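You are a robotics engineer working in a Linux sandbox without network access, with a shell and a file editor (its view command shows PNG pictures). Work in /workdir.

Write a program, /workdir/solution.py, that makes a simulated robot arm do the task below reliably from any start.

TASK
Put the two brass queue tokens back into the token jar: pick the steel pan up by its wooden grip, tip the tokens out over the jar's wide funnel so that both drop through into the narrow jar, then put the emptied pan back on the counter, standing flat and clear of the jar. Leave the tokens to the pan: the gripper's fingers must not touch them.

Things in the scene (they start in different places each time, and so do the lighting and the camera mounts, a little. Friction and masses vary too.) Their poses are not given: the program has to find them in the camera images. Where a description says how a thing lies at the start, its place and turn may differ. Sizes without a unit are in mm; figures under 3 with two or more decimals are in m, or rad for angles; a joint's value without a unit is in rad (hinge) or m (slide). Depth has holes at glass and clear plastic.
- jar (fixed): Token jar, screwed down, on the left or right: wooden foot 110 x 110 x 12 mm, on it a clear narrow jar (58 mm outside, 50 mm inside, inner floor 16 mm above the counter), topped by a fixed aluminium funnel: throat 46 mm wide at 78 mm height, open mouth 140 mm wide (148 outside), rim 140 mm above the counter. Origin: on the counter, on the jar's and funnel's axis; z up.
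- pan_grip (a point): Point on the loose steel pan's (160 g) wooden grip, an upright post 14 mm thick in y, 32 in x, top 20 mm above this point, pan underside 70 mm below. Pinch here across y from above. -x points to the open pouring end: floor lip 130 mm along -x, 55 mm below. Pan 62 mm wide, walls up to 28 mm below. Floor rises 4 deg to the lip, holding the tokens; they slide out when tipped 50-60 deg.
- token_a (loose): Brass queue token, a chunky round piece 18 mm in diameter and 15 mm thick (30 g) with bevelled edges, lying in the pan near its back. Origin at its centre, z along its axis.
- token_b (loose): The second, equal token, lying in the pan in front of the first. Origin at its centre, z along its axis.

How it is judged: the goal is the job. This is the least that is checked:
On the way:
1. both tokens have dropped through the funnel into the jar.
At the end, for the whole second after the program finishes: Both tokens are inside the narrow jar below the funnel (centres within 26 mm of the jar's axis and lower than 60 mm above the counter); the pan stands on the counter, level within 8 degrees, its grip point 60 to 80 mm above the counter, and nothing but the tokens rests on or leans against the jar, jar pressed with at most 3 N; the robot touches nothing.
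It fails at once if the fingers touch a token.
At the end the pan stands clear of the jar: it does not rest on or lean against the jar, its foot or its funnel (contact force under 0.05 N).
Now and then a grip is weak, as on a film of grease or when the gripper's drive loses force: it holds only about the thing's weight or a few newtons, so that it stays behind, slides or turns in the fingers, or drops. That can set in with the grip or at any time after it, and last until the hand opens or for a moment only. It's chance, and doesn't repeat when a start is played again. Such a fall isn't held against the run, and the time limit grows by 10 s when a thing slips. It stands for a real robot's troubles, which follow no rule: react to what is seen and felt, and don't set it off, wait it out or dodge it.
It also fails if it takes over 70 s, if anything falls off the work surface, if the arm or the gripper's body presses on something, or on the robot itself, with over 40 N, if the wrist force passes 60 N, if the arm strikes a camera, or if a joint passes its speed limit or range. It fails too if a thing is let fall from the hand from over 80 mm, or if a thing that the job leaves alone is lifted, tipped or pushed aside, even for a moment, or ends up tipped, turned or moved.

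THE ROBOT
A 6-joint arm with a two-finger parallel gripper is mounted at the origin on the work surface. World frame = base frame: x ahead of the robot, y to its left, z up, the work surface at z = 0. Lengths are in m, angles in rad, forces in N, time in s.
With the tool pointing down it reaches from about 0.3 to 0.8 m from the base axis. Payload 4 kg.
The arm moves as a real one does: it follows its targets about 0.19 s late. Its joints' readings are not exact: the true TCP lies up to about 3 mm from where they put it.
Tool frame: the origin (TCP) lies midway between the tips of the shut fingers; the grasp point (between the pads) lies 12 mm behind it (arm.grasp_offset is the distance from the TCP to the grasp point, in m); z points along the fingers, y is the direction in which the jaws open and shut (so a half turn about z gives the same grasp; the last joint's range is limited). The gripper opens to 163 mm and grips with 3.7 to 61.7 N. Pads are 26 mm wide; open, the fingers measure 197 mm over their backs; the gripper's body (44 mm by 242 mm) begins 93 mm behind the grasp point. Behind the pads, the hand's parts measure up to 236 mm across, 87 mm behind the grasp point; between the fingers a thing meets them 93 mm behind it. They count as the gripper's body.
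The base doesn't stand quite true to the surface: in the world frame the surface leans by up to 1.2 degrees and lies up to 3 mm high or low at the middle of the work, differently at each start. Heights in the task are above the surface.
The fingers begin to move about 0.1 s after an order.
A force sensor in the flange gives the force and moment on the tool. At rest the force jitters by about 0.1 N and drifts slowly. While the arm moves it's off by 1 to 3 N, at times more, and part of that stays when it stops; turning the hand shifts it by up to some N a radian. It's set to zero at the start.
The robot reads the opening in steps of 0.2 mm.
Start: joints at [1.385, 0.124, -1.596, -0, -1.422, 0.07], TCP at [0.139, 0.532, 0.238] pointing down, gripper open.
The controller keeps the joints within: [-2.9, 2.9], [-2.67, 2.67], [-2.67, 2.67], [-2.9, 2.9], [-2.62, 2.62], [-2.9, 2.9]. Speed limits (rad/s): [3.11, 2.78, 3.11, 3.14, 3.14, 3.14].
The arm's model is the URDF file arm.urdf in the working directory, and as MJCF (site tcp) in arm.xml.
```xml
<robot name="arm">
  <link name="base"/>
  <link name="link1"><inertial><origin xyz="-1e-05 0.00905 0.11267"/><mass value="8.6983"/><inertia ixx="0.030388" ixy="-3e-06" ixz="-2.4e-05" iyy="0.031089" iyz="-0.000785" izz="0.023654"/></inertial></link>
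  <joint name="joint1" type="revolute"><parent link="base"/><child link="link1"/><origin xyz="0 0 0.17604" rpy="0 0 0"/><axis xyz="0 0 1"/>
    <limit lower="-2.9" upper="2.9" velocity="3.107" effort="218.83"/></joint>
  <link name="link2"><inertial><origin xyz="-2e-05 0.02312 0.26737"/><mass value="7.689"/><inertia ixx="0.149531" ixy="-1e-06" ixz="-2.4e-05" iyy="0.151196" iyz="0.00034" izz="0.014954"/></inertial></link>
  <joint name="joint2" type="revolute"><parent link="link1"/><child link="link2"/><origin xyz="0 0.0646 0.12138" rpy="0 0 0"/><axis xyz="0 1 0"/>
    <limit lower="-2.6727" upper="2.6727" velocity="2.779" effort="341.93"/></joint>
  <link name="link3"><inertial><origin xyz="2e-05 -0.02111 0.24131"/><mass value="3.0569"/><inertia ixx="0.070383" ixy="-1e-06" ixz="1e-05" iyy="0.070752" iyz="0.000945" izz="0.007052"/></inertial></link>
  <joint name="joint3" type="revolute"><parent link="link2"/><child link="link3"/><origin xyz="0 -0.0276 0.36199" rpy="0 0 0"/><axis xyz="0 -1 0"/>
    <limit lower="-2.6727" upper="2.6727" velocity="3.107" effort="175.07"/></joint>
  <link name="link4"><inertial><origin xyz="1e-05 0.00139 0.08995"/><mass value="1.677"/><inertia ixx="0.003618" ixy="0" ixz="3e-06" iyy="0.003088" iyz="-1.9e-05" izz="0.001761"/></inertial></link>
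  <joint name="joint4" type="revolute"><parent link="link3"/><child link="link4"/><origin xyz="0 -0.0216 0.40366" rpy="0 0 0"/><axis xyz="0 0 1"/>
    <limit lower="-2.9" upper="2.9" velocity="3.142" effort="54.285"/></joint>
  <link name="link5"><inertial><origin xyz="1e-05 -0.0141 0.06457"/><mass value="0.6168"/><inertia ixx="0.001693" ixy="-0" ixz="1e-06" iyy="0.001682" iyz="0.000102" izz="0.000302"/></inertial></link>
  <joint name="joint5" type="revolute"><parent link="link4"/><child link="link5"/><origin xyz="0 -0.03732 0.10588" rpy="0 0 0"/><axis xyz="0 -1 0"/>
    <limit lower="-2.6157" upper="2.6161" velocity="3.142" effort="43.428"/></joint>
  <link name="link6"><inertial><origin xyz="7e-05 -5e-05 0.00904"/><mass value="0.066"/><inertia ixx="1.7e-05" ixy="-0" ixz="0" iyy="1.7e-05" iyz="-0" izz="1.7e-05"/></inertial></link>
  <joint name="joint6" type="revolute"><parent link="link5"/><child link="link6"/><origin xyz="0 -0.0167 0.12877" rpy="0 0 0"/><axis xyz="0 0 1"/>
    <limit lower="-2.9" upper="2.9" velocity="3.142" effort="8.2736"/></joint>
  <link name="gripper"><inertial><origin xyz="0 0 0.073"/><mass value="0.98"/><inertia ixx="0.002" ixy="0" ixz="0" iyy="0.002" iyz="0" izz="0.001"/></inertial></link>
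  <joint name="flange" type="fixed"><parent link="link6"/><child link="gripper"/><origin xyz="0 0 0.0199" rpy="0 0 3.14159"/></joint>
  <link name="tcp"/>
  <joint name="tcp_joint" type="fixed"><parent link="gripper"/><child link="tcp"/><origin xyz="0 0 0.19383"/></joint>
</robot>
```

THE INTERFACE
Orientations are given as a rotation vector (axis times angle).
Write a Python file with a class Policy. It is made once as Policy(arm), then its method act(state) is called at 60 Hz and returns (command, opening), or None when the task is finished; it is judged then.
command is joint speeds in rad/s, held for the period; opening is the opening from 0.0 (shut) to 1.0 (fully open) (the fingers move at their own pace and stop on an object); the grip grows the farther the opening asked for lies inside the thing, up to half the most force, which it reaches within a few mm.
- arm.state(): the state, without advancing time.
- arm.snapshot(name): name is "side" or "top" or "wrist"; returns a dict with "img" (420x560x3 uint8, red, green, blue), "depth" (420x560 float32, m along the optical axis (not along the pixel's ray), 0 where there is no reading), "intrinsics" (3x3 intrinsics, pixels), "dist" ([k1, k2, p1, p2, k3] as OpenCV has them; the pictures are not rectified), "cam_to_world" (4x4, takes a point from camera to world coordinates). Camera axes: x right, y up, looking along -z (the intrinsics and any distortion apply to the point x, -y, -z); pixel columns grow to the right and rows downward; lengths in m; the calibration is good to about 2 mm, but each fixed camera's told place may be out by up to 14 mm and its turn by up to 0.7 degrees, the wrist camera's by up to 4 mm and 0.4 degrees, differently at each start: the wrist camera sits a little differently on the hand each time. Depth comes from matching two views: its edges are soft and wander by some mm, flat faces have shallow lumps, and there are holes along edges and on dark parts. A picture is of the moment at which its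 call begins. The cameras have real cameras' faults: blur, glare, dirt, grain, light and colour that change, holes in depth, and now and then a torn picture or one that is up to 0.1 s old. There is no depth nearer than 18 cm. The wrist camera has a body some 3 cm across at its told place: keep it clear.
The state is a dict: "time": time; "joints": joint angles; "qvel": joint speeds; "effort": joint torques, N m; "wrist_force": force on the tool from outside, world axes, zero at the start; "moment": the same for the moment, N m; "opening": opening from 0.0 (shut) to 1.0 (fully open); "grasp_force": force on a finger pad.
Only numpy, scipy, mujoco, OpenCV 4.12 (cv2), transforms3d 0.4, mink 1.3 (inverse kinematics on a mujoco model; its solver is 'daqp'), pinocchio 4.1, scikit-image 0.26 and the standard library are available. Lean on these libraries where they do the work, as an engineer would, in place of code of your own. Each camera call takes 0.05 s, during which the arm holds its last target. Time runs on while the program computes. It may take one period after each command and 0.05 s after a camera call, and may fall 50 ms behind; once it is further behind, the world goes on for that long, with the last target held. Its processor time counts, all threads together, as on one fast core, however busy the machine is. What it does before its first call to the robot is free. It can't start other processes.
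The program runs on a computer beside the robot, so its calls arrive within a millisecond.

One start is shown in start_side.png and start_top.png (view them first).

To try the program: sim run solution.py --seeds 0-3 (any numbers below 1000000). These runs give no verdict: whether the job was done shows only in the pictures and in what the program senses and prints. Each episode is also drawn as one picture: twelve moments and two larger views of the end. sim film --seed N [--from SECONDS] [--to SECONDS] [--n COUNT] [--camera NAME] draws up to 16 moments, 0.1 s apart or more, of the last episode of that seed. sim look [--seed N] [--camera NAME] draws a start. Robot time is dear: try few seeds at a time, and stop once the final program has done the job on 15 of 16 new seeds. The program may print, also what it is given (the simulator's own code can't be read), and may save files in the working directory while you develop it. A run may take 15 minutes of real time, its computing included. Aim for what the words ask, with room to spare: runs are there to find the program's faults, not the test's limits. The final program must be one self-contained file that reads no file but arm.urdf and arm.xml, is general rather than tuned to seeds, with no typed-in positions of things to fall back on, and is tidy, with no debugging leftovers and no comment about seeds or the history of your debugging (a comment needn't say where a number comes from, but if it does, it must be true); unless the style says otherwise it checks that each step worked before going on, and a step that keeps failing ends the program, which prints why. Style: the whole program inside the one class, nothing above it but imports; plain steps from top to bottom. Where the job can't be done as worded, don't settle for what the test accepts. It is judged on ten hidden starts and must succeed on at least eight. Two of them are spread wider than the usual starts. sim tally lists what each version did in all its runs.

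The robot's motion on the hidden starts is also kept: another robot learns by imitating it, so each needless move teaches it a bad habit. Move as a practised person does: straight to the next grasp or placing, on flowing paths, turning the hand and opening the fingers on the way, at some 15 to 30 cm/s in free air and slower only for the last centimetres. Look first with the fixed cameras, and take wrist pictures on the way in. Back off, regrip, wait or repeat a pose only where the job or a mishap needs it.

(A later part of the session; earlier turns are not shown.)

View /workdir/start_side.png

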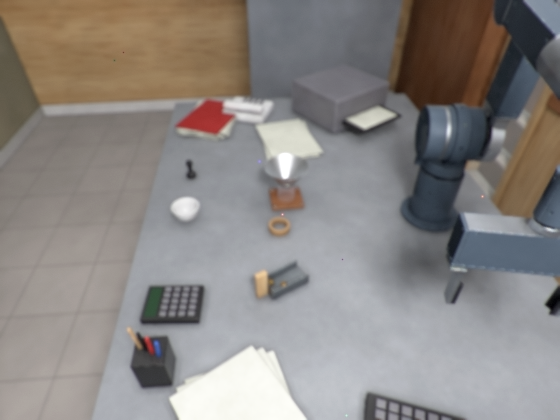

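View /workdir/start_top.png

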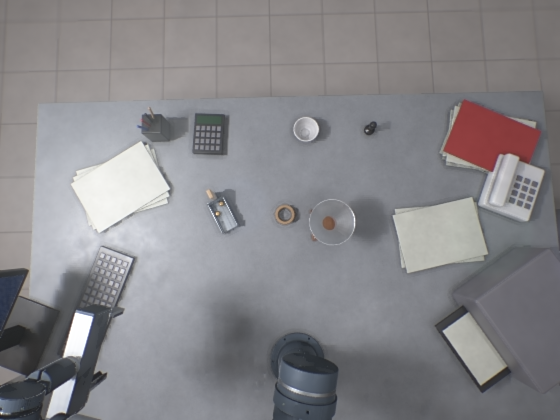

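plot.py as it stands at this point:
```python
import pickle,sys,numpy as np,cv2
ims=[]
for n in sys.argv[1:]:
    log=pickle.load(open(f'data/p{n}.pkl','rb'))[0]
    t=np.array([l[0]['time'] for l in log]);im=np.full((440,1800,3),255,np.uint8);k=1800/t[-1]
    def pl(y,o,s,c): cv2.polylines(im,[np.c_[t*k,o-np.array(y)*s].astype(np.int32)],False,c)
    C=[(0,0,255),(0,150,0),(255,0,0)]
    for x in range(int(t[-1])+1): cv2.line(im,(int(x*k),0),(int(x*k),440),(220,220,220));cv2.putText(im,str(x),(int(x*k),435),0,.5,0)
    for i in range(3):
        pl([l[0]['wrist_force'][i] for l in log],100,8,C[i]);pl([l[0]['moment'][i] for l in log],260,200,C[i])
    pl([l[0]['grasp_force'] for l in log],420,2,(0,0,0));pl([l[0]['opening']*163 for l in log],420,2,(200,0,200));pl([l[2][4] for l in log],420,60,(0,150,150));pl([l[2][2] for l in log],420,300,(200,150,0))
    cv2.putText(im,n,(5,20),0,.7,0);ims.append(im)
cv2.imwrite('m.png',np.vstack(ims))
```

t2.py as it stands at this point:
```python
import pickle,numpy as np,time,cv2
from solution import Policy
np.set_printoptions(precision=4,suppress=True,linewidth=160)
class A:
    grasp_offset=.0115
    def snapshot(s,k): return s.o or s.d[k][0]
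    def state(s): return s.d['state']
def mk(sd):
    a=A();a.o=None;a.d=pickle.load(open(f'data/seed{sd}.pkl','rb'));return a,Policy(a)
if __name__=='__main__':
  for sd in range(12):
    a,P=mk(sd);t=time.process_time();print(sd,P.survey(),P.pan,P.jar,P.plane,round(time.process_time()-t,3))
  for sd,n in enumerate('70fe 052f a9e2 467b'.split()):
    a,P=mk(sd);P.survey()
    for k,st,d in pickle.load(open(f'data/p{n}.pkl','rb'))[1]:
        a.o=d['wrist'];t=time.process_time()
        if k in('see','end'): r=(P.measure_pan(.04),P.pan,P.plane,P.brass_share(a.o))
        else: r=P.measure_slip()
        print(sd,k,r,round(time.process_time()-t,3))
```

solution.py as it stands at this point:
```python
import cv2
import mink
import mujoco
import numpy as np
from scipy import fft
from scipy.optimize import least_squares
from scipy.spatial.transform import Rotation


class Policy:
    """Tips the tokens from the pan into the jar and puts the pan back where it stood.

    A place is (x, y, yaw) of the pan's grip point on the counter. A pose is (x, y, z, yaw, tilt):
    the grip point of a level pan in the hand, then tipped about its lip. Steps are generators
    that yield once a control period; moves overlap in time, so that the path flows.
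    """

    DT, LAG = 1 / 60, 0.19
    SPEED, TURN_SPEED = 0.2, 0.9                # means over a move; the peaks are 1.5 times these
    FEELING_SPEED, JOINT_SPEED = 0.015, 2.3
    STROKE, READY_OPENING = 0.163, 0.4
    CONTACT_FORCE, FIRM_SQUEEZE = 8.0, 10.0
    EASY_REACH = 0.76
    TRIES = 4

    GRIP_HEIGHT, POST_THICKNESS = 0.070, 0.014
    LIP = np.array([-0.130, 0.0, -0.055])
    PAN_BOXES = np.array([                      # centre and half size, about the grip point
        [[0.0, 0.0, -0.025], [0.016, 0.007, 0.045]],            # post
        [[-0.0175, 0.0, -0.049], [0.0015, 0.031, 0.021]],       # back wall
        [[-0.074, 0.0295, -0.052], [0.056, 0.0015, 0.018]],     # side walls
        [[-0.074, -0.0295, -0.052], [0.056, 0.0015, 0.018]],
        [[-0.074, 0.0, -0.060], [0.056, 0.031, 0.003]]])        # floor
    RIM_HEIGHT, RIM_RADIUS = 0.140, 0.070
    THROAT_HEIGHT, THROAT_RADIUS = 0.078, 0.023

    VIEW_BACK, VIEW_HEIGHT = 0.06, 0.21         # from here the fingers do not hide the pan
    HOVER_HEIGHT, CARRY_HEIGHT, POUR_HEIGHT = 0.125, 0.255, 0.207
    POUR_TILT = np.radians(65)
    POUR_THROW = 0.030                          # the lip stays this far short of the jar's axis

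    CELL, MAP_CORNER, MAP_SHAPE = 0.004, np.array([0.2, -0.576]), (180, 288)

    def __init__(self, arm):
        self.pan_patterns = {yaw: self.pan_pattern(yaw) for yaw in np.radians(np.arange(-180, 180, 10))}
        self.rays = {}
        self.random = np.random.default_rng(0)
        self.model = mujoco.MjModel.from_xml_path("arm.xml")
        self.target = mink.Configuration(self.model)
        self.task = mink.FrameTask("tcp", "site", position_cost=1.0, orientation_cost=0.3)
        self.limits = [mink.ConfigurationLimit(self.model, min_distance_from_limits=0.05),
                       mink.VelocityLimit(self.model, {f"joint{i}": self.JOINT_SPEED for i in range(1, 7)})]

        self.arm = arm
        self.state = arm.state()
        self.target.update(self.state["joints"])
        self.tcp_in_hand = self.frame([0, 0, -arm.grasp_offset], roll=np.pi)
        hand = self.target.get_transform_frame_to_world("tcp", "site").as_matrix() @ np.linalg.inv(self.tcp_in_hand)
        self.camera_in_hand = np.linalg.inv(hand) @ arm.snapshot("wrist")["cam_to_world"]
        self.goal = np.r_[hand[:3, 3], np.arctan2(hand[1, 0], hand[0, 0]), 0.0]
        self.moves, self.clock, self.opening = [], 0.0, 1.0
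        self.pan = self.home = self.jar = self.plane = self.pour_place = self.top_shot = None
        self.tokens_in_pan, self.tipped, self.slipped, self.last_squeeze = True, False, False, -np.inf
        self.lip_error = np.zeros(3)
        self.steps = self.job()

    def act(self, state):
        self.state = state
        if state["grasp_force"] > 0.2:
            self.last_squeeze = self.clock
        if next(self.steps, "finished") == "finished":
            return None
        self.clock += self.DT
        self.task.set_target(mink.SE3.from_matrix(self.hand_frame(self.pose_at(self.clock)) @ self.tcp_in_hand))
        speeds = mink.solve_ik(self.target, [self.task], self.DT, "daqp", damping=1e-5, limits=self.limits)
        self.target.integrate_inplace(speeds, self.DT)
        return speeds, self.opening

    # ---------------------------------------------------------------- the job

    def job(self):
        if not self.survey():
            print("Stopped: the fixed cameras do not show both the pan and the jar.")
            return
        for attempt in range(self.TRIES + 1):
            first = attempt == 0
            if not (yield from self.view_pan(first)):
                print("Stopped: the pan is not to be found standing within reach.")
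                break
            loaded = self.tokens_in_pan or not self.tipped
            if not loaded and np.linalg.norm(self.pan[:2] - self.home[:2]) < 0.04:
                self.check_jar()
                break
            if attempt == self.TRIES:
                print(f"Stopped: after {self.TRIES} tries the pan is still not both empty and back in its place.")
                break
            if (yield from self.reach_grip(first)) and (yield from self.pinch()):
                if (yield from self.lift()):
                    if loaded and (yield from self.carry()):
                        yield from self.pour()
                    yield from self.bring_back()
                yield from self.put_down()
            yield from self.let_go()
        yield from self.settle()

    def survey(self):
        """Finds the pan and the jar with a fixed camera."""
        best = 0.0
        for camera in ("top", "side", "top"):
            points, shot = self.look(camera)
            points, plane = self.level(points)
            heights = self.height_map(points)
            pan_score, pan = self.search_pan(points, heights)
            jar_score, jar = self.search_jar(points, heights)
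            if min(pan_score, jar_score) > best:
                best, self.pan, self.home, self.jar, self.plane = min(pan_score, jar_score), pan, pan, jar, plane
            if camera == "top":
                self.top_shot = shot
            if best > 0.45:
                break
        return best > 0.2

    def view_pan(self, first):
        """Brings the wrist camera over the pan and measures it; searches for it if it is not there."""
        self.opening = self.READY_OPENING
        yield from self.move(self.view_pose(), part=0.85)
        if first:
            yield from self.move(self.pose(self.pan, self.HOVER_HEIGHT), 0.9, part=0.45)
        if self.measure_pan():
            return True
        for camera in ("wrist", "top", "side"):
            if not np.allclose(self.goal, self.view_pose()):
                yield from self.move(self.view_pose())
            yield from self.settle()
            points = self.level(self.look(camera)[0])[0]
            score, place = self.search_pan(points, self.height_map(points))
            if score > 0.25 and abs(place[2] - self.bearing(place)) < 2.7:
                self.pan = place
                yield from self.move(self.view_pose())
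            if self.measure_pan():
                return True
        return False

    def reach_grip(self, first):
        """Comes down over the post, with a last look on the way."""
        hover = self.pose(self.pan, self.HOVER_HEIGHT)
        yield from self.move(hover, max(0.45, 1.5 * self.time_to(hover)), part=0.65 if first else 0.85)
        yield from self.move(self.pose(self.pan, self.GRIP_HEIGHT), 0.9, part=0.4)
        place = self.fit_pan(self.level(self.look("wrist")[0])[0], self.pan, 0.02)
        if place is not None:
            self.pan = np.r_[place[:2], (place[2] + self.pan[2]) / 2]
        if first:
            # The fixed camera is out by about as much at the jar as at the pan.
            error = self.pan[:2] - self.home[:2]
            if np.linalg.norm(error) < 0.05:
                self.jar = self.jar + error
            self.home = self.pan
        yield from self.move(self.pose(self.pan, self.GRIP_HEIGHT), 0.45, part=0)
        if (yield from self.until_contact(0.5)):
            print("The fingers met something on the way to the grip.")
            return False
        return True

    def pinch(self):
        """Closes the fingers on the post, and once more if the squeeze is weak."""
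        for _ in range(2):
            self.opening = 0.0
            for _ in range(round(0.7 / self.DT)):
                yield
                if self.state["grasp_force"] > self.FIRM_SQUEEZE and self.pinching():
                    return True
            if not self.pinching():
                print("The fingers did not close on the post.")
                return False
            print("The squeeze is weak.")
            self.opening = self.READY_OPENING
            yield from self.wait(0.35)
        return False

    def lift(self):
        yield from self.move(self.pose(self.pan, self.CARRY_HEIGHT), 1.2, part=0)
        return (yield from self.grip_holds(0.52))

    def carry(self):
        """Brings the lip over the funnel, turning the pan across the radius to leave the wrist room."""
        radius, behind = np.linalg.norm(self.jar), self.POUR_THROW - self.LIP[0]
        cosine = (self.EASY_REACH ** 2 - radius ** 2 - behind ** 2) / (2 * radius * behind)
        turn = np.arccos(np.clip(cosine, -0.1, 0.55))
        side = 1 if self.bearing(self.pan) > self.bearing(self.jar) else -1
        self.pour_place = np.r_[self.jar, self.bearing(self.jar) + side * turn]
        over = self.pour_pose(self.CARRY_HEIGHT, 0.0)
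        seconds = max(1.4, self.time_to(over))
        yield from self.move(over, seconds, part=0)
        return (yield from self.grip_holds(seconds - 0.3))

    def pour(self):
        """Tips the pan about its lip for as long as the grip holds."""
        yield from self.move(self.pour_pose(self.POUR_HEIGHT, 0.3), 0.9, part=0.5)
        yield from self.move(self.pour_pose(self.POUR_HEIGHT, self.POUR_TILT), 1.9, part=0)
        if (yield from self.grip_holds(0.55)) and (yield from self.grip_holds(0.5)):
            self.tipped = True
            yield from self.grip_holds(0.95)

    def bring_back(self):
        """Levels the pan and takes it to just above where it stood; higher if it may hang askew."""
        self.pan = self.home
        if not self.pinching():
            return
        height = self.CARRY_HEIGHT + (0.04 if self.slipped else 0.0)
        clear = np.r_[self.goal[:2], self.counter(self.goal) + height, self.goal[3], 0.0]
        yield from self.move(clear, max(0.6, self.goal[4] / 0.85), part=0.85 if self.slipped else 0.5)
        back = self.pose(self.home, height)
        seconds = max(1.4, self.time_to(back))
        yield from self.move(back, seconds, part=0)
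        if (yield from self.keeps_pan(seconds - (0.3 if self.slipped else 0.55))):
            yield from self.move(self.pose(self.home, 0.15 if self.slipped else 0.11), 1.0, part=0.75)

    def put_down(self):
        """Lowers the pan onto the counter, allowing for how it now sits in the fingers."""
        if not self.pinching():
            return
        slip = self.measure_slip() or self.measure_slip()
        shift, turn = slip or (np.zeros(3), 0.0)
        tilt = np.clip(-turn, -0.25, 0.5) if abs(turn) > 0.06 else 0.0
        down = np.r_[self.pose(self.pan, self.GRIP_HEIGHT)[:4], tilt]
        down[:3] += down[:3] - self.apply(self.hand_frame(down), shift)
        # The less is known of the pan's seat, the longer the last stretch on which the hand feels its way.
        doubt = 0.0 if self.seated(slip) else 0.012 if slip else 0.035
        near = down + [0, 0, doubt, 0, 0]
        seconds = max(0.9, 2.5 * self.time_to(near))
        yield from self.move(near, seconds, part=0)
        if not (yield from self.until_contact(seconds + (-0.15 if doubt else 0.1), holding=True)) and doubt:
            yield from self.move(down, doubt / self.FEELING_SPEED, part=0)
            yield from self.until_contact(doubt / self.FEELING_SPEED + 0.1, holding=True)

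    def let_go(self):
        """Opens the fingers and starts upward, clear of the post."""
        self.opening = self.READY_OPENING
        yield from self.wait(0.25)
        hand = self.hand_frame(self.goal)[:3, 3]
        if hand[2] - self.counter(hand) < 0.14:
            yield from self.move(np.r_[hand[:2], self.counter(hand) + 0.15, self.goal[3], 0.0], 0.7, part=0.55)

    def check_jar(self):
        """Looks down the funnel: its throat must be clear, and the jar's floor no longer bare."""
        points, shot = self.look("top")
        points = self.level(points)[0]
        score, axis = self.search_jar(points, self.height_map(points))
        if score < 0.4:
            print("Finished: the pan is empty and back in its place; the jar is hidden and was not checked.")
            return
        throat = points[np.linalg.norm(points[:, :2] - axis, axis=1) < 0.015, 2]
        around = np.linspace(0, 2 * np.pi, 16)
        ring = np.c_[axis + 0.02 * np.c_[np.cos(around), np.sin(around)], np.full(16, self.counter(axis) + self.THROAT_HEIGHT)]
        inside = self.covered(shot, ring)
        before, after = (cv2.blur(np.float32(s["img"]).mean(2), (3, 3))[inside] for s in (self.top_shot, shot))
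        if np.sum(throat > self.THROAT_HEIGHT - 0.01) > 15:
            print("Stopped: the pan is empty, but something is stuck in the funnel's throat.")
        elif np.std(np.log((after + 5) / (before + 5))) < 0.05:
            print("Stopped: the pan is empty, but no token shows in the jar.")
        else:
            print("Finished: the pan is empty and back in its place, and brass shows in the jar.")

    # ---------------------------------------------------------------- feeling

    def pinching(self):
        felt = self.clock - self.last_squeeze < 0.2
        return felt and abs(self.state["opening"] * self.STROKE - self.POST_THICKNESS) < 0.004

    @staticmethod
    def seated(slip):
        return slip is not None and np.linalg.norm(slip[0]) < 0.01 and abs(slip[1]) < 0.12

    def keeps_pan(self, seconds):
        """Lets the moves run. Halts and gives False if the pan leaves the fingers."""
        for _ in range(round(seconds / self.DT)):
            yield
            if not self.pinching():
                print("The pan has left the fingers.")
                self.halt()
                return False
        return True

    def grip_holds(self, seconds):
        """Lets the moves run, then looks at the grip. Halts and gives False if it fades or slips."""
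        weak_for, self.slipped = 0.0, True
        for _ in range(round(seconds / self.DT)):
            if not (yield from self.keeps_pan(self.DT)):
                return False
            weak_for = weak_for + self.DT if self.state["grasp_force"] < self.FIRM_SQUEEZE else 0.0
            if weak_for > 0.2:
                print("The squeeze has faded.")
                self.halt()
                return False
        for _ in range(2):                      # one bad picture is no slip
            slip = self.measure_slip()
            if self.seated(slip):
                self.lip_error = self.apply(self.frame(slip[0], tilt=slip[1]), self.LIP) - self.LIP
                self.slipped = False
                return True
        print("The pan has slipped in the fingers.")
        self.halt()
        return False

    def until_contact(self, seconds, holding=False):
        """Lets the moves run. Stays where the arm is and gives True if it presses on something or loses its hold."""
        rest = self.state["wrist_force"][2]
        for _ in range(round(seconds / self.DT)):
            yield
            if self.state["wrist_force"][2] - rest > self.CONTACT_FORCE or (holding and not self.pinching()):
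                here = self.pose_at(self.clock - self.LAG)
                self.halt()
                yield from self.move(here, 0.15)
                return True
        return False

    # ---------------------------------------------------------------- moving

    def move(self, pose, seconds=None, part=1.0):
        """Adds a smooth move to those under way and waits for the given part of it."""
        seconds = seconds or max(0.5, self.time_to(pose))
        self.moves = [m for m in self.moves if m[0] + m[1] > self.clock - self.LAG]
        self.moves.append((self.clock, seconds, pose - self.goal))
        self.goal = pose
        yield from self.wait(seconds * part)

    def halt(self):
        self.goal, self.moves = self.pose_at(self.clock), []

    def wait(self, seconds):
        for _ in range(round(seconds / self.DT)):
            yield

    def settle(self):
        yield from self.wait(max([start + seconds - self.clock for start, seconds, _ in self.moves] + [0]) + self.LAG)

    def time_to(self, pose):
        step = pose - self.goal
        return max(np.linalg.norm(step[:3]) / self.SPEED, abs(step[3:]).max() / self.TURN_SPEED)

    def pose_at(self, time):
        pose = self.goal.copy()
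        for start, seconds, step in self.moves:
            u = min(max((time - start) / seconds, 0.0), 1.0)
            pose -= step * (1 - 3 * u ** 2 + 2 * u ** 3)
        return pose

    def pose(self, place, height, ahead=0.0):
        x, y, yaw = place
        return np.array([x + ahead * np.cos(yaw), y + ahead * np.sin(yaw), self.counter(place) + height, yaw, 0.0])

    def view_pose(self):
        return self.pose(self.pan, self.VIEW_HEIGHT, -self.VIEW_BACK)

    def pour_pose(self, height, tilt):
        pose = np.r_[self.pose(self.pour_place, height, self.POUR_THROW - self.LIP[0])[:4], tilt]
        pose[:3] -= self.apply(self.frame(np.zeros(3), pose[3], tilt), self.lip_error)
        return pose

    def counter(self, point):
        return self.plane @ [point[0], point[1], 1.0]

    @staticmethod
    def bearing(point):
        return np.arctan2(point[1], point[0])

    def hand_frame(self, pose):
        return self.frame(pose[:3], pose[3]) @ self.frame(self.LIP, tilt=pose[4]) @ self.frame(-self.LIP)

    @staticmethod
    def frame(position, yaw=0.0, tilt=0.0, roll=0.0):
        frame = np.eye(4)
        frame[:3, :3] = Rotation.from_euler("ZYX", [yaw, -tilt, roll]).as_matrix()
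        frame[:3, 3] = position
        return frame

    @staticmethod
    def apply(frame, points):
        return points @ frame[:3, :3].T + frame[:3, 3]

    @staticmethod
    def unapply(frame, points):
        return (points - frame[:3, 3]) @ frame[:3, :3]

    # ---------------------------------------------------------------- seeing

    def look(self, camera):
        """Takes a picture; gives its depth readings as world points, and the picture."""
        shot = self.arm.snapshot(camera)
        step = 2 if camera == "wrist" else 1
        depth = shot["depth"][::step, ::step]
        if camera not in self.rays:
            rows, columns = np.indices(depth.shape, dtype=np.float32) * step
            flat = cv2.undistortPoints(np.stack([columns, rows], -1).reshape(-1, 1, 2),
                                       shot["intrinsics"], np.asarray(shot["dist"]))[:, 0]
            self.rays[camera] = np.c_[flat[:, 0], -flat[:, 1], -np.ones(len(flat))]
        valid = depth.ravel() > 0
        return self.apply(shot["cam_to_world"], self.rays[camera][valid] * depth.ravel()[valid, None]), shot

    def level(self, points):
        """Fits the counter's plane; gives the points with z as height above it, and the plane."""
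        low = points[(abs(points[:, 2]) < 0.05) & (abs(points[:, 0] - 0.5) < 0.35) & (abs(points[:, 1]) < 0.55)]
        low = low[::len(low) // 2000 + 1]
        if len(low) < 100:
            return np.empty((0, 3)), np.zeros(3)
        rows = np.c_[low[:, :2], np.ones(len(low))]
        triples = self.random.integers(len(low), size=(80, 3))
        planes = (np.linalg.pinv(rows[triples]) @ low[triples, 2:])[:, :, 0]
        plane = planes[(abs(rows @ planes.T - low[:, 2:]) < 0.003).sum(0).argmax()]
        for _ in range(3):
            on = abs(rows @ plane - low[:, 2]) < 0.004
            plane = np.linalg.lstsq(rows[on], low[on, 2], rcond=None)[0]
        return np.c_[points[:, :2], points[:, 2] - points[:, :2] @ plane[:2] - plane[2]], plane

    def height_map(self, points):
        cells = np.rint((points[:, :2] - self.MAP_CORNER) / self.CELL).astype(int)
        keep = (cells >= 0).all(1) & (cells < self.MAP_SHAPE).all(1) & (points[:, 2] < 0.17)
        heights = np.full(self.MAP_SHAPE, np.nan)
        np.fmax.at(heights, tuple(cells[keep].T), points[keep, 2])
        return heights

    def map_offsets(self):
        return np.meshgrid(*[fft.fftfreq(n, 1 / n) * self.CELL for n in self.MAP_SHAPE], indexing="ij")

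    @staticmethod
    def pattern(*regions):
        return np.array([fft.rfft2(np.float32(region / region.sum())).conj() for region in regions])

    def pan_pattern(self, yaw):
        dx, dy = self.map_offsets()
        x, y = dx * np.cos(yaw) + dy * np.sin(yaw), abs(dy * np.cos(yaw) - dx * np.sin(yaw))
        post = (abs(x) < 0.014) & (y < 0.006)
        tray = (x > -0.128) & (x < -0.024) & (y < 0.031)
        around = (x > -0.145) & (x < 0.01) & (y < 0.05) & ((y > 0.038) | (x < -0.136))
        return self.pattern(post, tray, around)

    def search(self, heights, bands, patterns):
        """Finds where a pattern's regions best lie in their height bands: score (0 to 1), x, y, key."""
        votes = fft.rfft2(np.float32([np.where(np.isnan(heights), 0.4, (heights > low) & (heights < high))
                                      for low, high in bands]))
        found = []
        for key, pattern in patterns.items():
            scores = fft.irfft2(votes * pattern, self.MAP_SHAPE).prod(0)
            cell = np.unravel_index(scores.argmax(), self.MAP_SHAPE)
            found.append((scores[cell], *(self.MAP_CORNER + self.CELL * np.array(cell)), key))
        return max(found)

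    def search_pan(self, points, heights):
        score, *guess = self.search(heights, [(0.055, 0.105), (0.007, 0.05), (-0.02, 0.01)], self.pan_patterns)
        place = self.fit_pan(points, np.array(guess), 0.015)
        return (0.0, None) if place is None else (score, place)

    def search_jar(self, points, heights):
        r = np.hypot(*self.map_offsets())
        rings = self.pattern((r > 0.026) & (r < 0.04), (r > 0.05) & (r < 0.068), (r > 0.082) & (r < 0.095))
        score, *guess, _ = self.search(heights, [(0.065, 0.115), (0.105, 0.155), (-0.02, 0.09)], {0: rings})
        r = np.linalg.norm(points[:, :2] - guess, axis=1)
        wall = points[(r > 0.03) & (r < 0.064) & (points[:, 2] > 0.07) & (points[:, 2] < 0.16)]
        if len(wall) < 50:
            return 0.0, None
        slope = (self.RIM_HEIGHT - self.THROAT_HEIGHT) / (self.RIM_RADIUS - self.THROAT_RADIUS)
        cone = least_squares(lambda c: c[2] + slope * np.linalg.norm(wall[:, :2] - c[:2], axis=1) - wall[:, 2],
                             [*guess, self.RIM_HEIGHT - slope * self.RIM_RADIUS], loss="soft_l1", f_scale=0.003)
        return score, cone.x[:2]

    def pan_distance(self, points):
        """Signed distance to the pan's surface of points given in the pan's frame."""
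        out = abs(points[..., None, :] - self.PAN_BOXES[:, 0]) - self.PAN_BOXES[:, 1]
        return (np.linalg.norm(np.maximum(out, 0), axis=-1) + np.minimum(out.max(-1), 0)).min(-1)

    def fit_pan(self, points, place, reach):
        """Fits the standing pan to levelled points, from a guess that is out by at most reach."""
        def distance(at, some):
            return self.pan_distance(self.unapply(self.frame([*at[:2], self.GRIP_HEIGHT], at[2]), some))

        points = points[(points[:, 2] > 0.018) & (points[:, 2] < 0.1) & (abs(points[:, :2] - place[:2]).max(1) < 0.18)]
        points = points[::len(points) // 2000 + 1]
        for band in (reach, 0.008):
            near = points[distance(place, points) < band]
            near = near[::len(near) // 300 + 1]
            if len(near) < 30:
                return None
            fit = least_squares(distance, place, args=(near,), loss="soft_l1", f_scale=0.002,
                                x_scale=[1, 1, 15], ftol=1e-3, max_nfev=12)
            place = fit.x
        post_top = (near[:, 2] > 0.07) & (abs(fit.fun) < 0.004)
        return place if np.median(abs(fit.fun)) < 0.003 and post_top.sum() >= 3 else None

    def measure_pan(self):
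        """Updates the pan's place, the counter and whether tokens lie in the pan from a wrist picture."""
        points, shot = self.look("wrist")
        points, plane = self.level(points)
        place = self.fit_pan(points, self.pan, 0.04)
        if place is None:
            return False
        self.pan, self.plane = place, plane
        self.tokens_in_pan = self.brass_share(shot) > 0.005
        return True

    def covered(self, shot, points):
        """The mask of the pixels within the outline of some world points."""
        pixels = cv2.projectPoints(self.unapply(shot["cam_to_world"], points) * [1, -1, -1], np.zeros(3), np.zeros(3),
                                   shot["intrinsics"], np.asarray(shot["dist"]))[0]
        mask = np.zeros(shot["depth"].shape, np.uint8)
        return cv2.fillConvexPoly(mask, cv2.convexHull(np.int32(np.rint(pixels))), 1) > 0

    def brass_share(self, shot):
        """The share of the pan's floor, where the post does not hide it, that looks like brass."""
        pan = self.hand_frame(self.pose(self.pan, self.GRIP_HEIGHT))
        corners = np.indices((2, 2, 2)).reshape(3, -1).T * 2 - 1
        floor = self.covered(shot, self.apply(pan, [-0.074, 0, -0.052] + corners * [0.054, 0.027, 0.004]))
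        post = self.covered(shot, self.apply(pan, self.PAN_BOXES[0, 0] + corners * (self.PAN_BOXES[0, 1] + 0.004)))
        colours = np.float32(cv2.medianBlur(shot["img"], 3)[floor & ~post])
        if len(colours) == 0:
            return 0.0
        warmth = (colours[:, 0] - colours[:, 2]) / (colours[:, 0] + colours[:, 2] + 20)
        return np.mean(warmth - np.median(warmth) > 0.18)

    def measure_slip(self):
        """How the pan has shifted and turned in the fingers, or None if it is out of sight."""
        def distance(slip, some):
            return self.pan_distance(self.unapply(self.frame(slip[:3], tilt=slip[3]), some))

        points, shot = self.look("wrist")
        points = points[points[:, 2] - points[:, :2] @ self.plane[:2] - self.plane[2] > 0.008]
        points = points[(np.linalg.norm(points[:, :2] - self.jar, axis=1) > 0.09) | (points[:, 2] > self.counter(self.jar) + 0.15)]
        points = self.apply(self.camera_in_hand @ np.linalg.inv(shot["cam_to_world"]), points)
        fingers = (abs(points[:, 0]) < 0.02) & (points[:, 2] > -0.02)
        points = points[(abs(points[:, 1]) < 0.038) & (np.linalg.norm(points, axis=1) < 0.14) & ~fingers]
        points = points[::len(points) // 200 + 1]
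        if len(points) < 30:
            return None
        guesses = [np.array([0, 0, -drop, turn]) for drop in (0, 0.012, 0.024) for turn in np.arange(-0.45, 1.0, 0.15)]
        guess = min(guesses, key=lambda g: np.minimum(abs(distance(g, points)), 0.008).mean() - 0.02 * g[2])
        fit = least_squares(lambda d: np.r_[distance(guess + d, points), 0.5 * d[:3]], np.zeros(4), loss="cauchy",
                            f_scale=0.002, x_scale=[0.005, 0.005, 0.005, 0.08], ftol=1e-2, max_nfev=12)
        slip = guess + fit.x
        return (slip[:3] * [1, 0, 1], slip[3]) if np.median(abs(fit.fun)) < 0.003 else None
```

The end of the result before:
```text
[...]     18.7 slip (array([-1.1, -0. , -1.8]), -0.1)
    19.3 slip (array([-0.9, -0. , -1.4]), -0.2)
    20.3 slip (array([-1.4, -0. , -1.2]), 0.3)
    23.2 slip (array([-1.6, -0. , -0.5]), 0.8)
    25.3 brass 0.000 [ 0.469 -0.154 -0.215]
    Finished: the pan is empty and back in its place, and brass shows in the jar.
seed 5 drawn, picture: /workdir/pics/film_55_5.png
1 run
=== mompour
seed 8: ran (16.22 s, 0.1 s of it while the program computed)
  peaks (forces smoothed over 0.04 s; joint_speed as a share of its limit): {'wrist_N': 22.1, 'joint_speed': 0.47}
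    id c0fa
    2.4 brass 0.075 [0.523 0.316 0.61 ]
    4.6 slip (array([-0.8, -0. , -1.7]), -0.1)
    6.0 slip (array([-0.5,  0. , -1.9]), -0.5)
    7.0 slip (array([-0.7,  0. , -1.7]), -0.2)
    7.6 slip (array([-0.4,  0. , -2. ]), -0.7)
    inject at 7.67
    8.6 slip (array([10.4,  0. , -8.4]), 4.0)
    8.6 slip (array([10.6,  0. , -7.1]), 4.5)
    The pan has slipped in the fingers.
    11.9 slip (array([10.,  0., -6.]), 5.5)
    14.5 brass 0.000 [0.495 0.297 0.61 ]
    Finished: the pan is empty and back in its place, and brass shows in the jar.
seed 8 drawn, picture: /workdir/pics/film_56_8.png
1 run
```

```bash
cd /workdir; sim film --seed 4 --from 5.5 --to 8.5 --n 16 --camera wrist; sim film --seed 8 --from 7.6 --to 13.6 --n 16 --camera wrist; python plot.py f5bc cf32 c0fa; python -c "
import cv2,numpy as np,glob,os
f=sorted(glob.glob('pics/part*'),key=os.path.getmtime)[-2:]
cv2.imwrite('m2.png',np.vstack([cv2.imread(x) for x in f]))"
```

View /workdir/m2.png

View /workdir/m.png

```text
picture: /workdir/pics/part_3_4.png
picture: /workdir/pics/part_4_8.png
```

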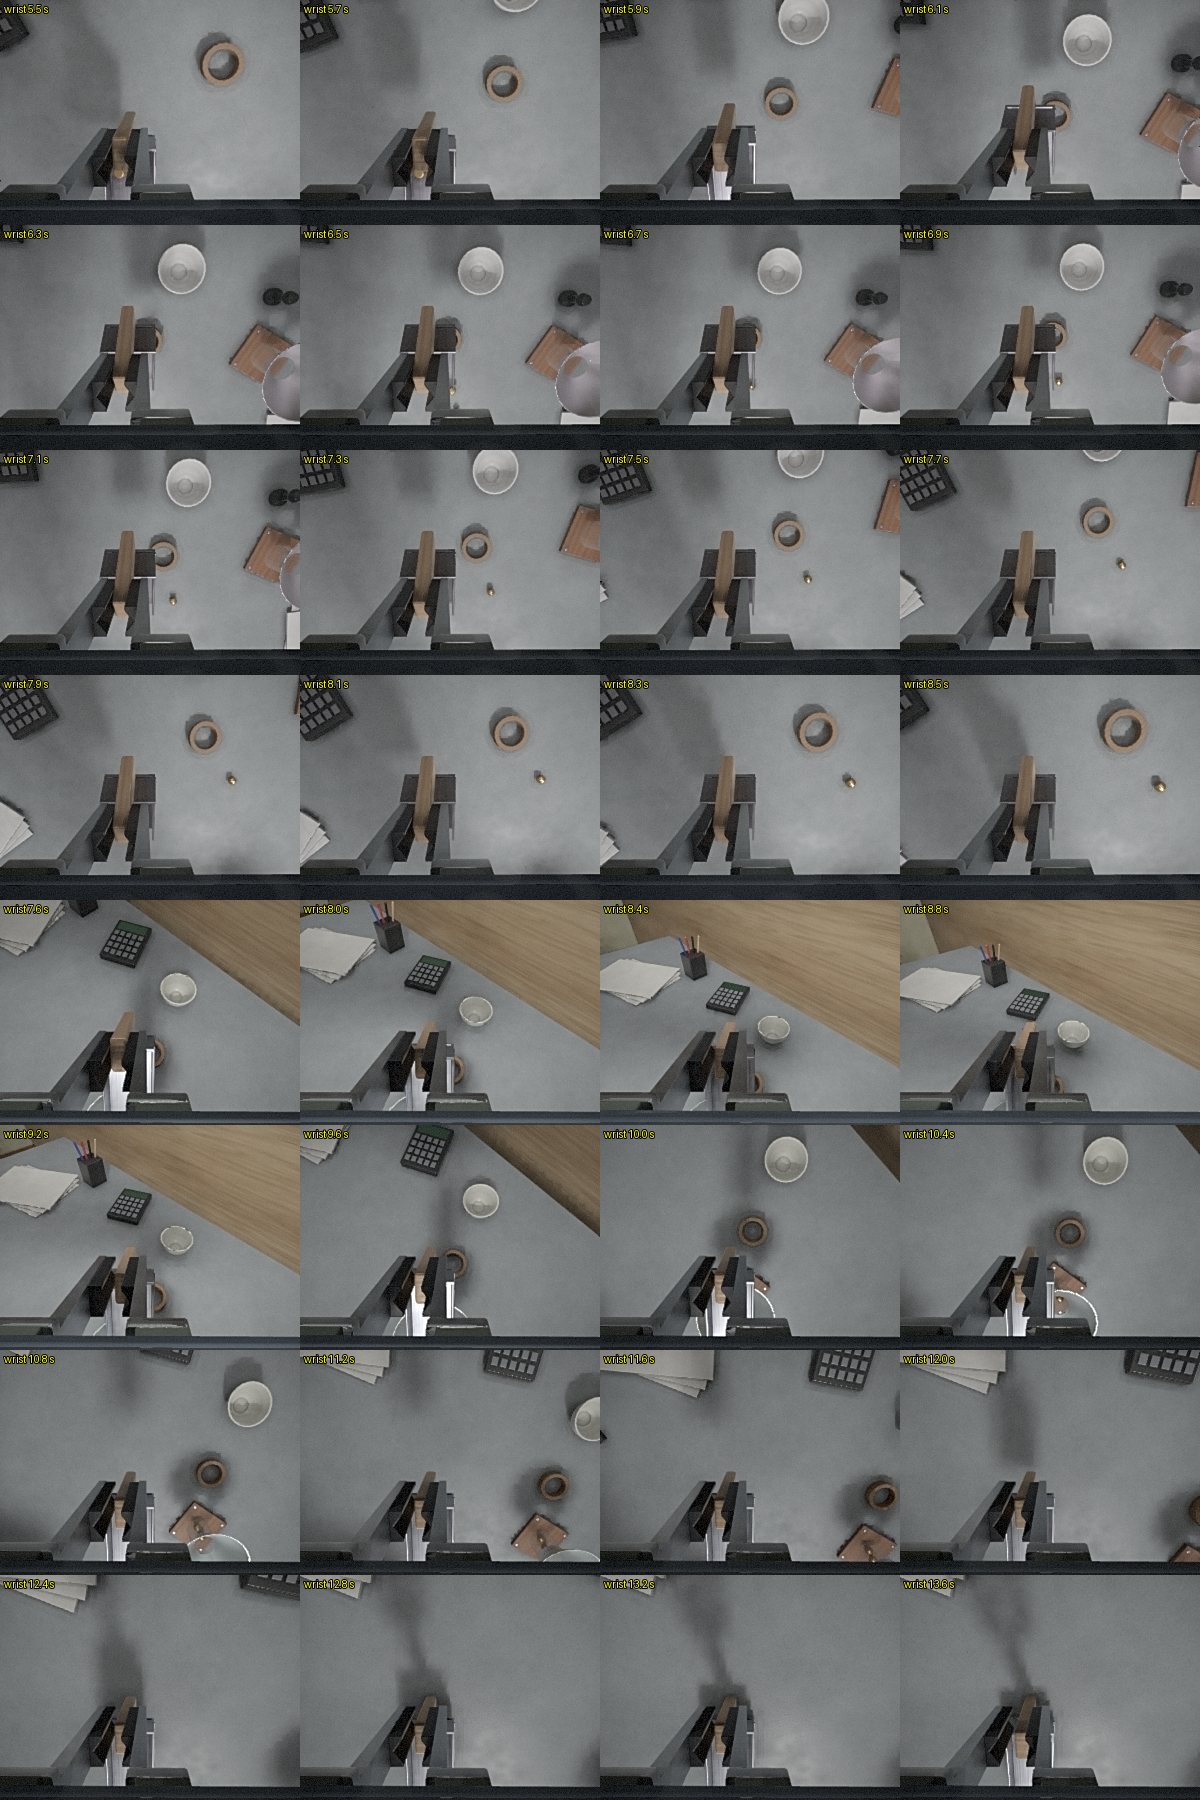

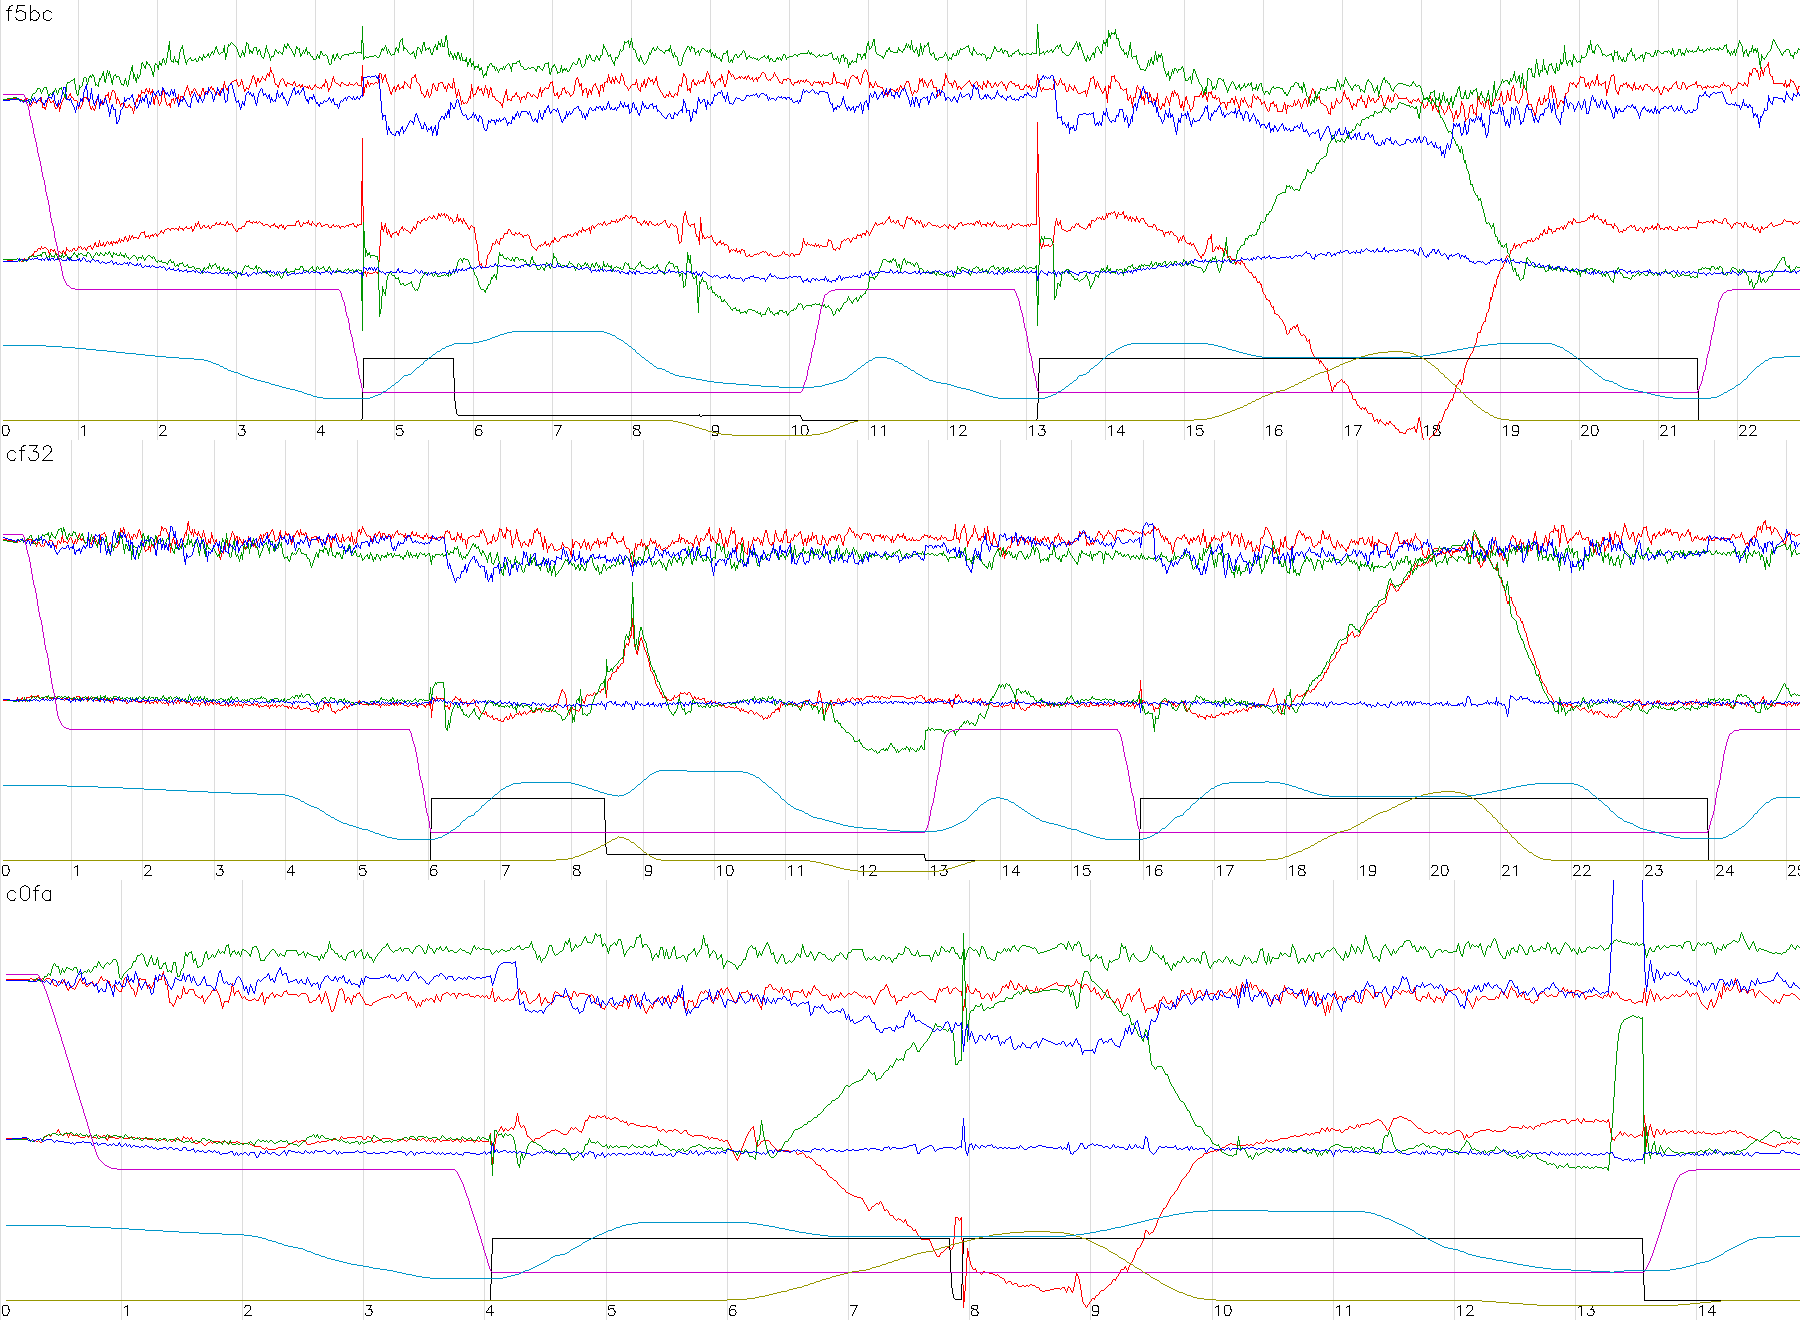

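```bash
cd /workdir; cat > t4.py <<'E'
from t2 import *
ims=[]
for n,ts in (('c0fa',(7.6,8.6,11.9)),('0ebb',(7.6,)),('f5bc',(8.3,))):
    log,pics=pickle.load(open(f'data/p{n}.pkl','rb'));a,P=mk(0);P.survey();P.plane=np.array([0,0,.01]);P.jar=np.zeros(2)
    for t in ts:
        k,st,d=min([p for p in pics if p[0]=='wrist'],key=lambda p:abs(p[1]['time']-t));a.o=d['wrist']
        pts,shot=P.look('wrist');pts=P.apply(P.camera_in_hand@np.linalg.inv(shot['cam_to_world']),pts);pts=pts[(abs(pts[:,1])<.04)&(np.linalg.norm(pts,axis=1)<.14)]
        r=P.measure_slip();print(n,t,r,len(pts));im=np.full((420,560,3),255,np.uint8);px=lambda p:(int(400+p[0]*2800),int(70-p[2]*2800))
        for p in pts: cv2.circle(im,px(p),1,(0,0,255) if abs(p[1])<.012 else (255,0,0),-1)
        if r:
          for c,h in P.PAN_BOXES: cv2.polylines(im,[np.array([px(P.apply(P.frame(r[0],tilt=r[1]),c+h*[i,0,j])) for i,j in((1,1),(1,-1),(-1,-1),(-1,1))])],True,(0,160,0))
        ims.append(np.vstack([im,shot['img'][...,::-1]]))
cv2.imwrite('m.png',np.hstack(ims))
E
python t4.py
```

View /workdir/m.png

```text
c0fa 7.6 (array([-0.0004,  0.    , -0.002 ]), np.float64(-0.011827366191518291)) 440
c0fa 8.6 (array([ 0.0104,  0.    , -0.0084]), np.float64(0.06963518206901516)) 317
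c0fa 11.9 (array([ 0.01  ,  0.    , -0.0061]), np.float64(0.09597489140567377)) 330
0ebb 7.6 (array([-0.0025, -0.    , -0.0119]), np.float64(0.19518843443113093)) 583
f5bc 8.3 (array([ 0.0012, -0.    , -0.0054]), np.float64(0.6341956675970332)) 1309
```

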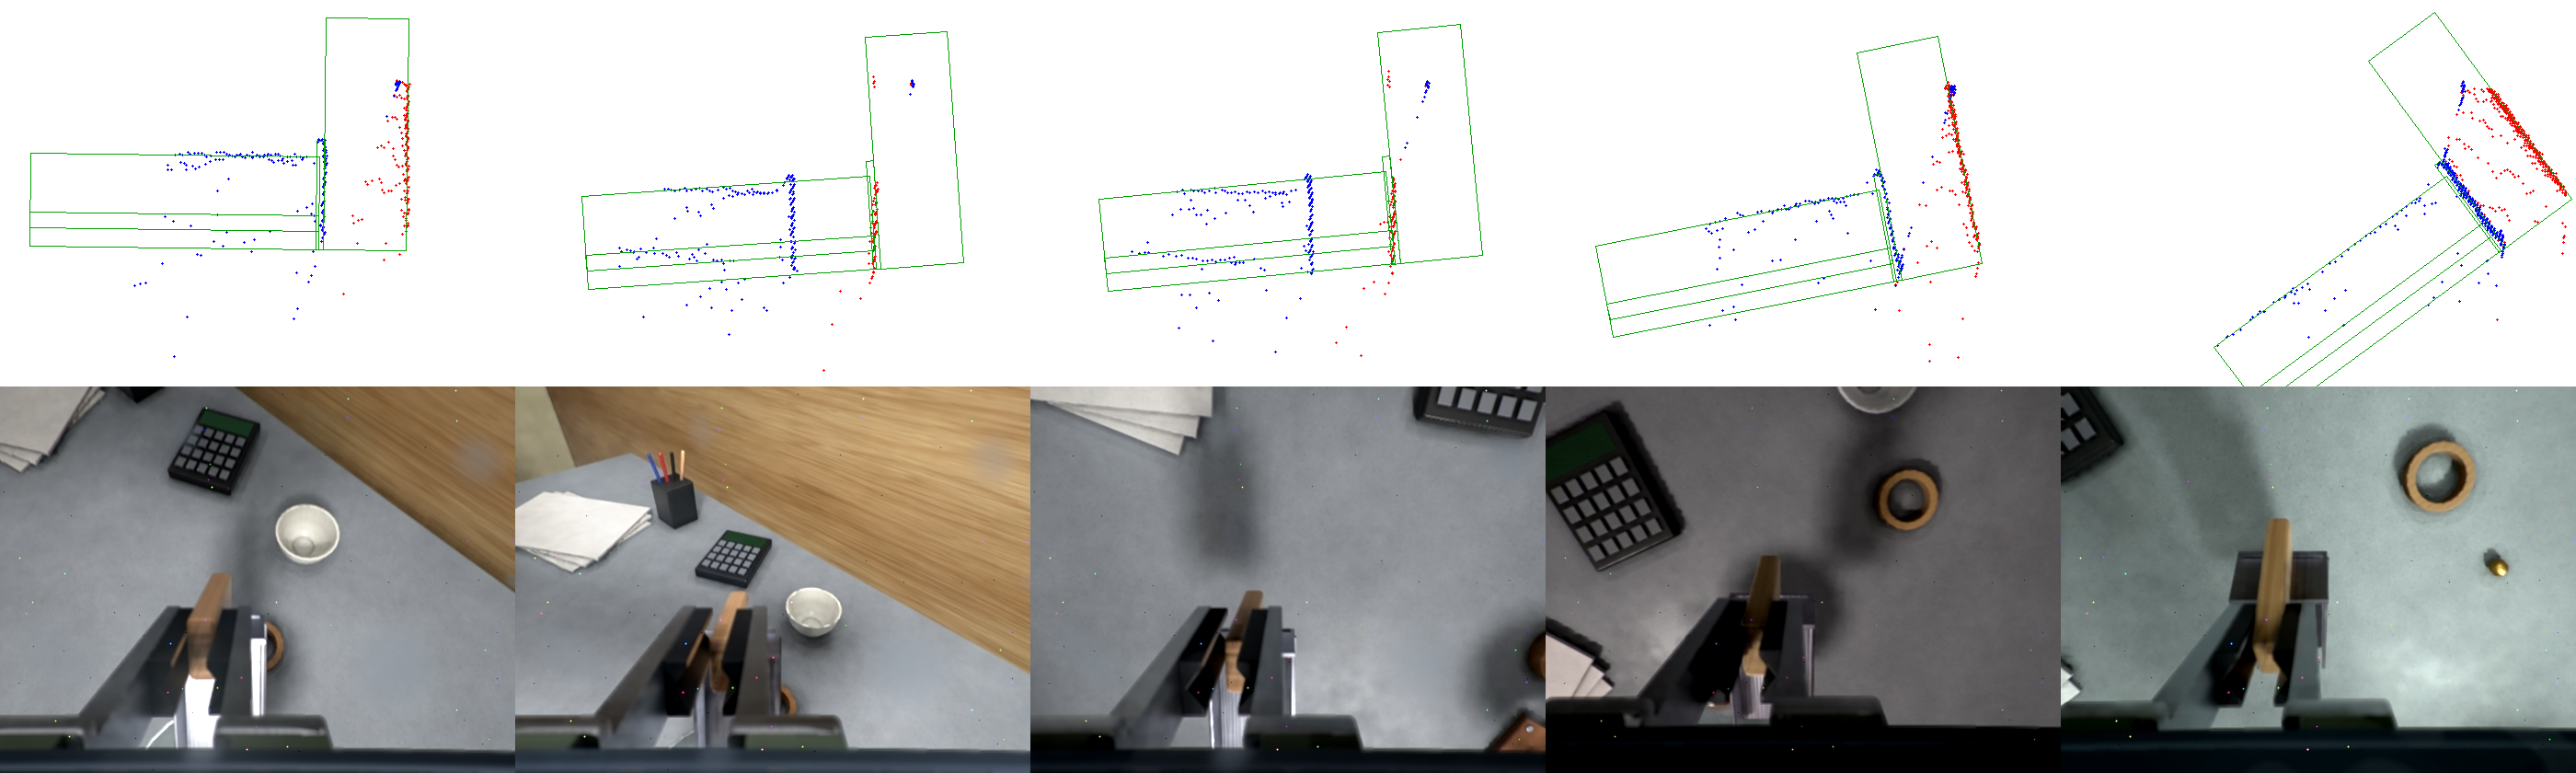

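```bash
cd /workdir; python - <<'E'
s=open('solution.py').read()
def rep(a,b):
    global s
    assert a in s,a
    s=s.replace(a,b)
a=s.index("        guesses = [np.array([0, 0, -drop");b=s.index("        fit = least_squares(lambda d:")
s=s[:a]+'''        few = points[::3]
        guesses = [np.array([dx, 0, dz, turn]) for dx in (0, -0.009, -0.018) for dz in (0, -0.011, -0.022)
                   for turn in np.arange(-4, 7) * 0.13]
        guess = min(guesses, key=lambda g: np.minimum(abs(distance(g, few)), 0.008).mean() + 0.02 * np.linalg.norm(g[:3]))
'''+s[b:]
rep('''        # The less is known of the pan's seat, the longer the last stretch on which the hand feels its way.
        doubt = 0.0 if self.seated(slip) else 0.012 if slip else 0.035
''','''        # After a slip the pan's seat is less sure, and the hand feels its way over the last stretch.
        doubt = 0.035 if slip is None else 0.0 if np.linalg.norm(shift) < 0.006 and abs(turn) < 0.1 else 0.015
''')
rep('''        if (yield from self.grip_holds(0.55)) and (yield from self.grip_holds(0.5)):
            self.tipped = True
            yield from self.grip_holds(0.95)
''','''        self.tipped = True
        for seconds in (0.55, 0.5, 0.95):
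            if not (yield from self.grip_holds(seconds)):
                return
''')
open('solution.py','w').write(s)
E
python t4.py; cat > t5.py <<'E'
from t2 import *
import glob
R=[];T=[]
for n in [l.split()[1] for l in open('o1') if ' id ' in l]+'d121 99e1 0400 efa8 bd2a 5f30'.split():
    log,pics=pickle.load(open(f'data/p{n}.pkl','rb'));a,P=mk(0);a.o=pics[0][2]['top'];P.survey()
    for k,st,d in pics:
        if k=='wrist' and st['grasp_force']>5:
            a.o=d['wrist'];t=time.process_time();r=P.measure_slip();T.append(time.process_time()-t);R.append([*r[0]*1e3,np.degrees(r[1])])
R=np.array(R);print(len(R),R.min(0),R.max(0),np.mean(T))
E
OMP_NUM_THREADS=1 OPENBLAS_NUM_THREADS=1 python t5.py
```

```text
c0fa 7.6 (array([-0.0004,  0.    , -0.002 ]), np.float64(-0.011827366146897993)) 440
c0fa 8.6 (array([-0.0163,  0.    , -0.0151]), np.float64(-0.058669276615647144)) 317
c0fa 11.9 (array([-0.0173, -0.    , -0.0147]), np.float64(-0.014102602303105649)) 330
0ebb 7.6 (array([-0.0025, -0.    , -0.0119]), np.float64(0.19554122630682075)) 583
f5bc 8.3 (array([ 0.0013, -0.    , -0.0055]), np.float64(0.6332970459210997)) 1309
Traceback (most recent call last):
  File "/workdir/t5.py", line 8, in <module>
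    a.o=d['wrist'];t=time.process_time();r=P.measure_slip();T.append(time.process_time()-t);R.append([*r[0]*1e3,np.degrees(r[1])])
                                                                                                       ~^^^
TypeError: 'NoneType' object is not subscriptable
```

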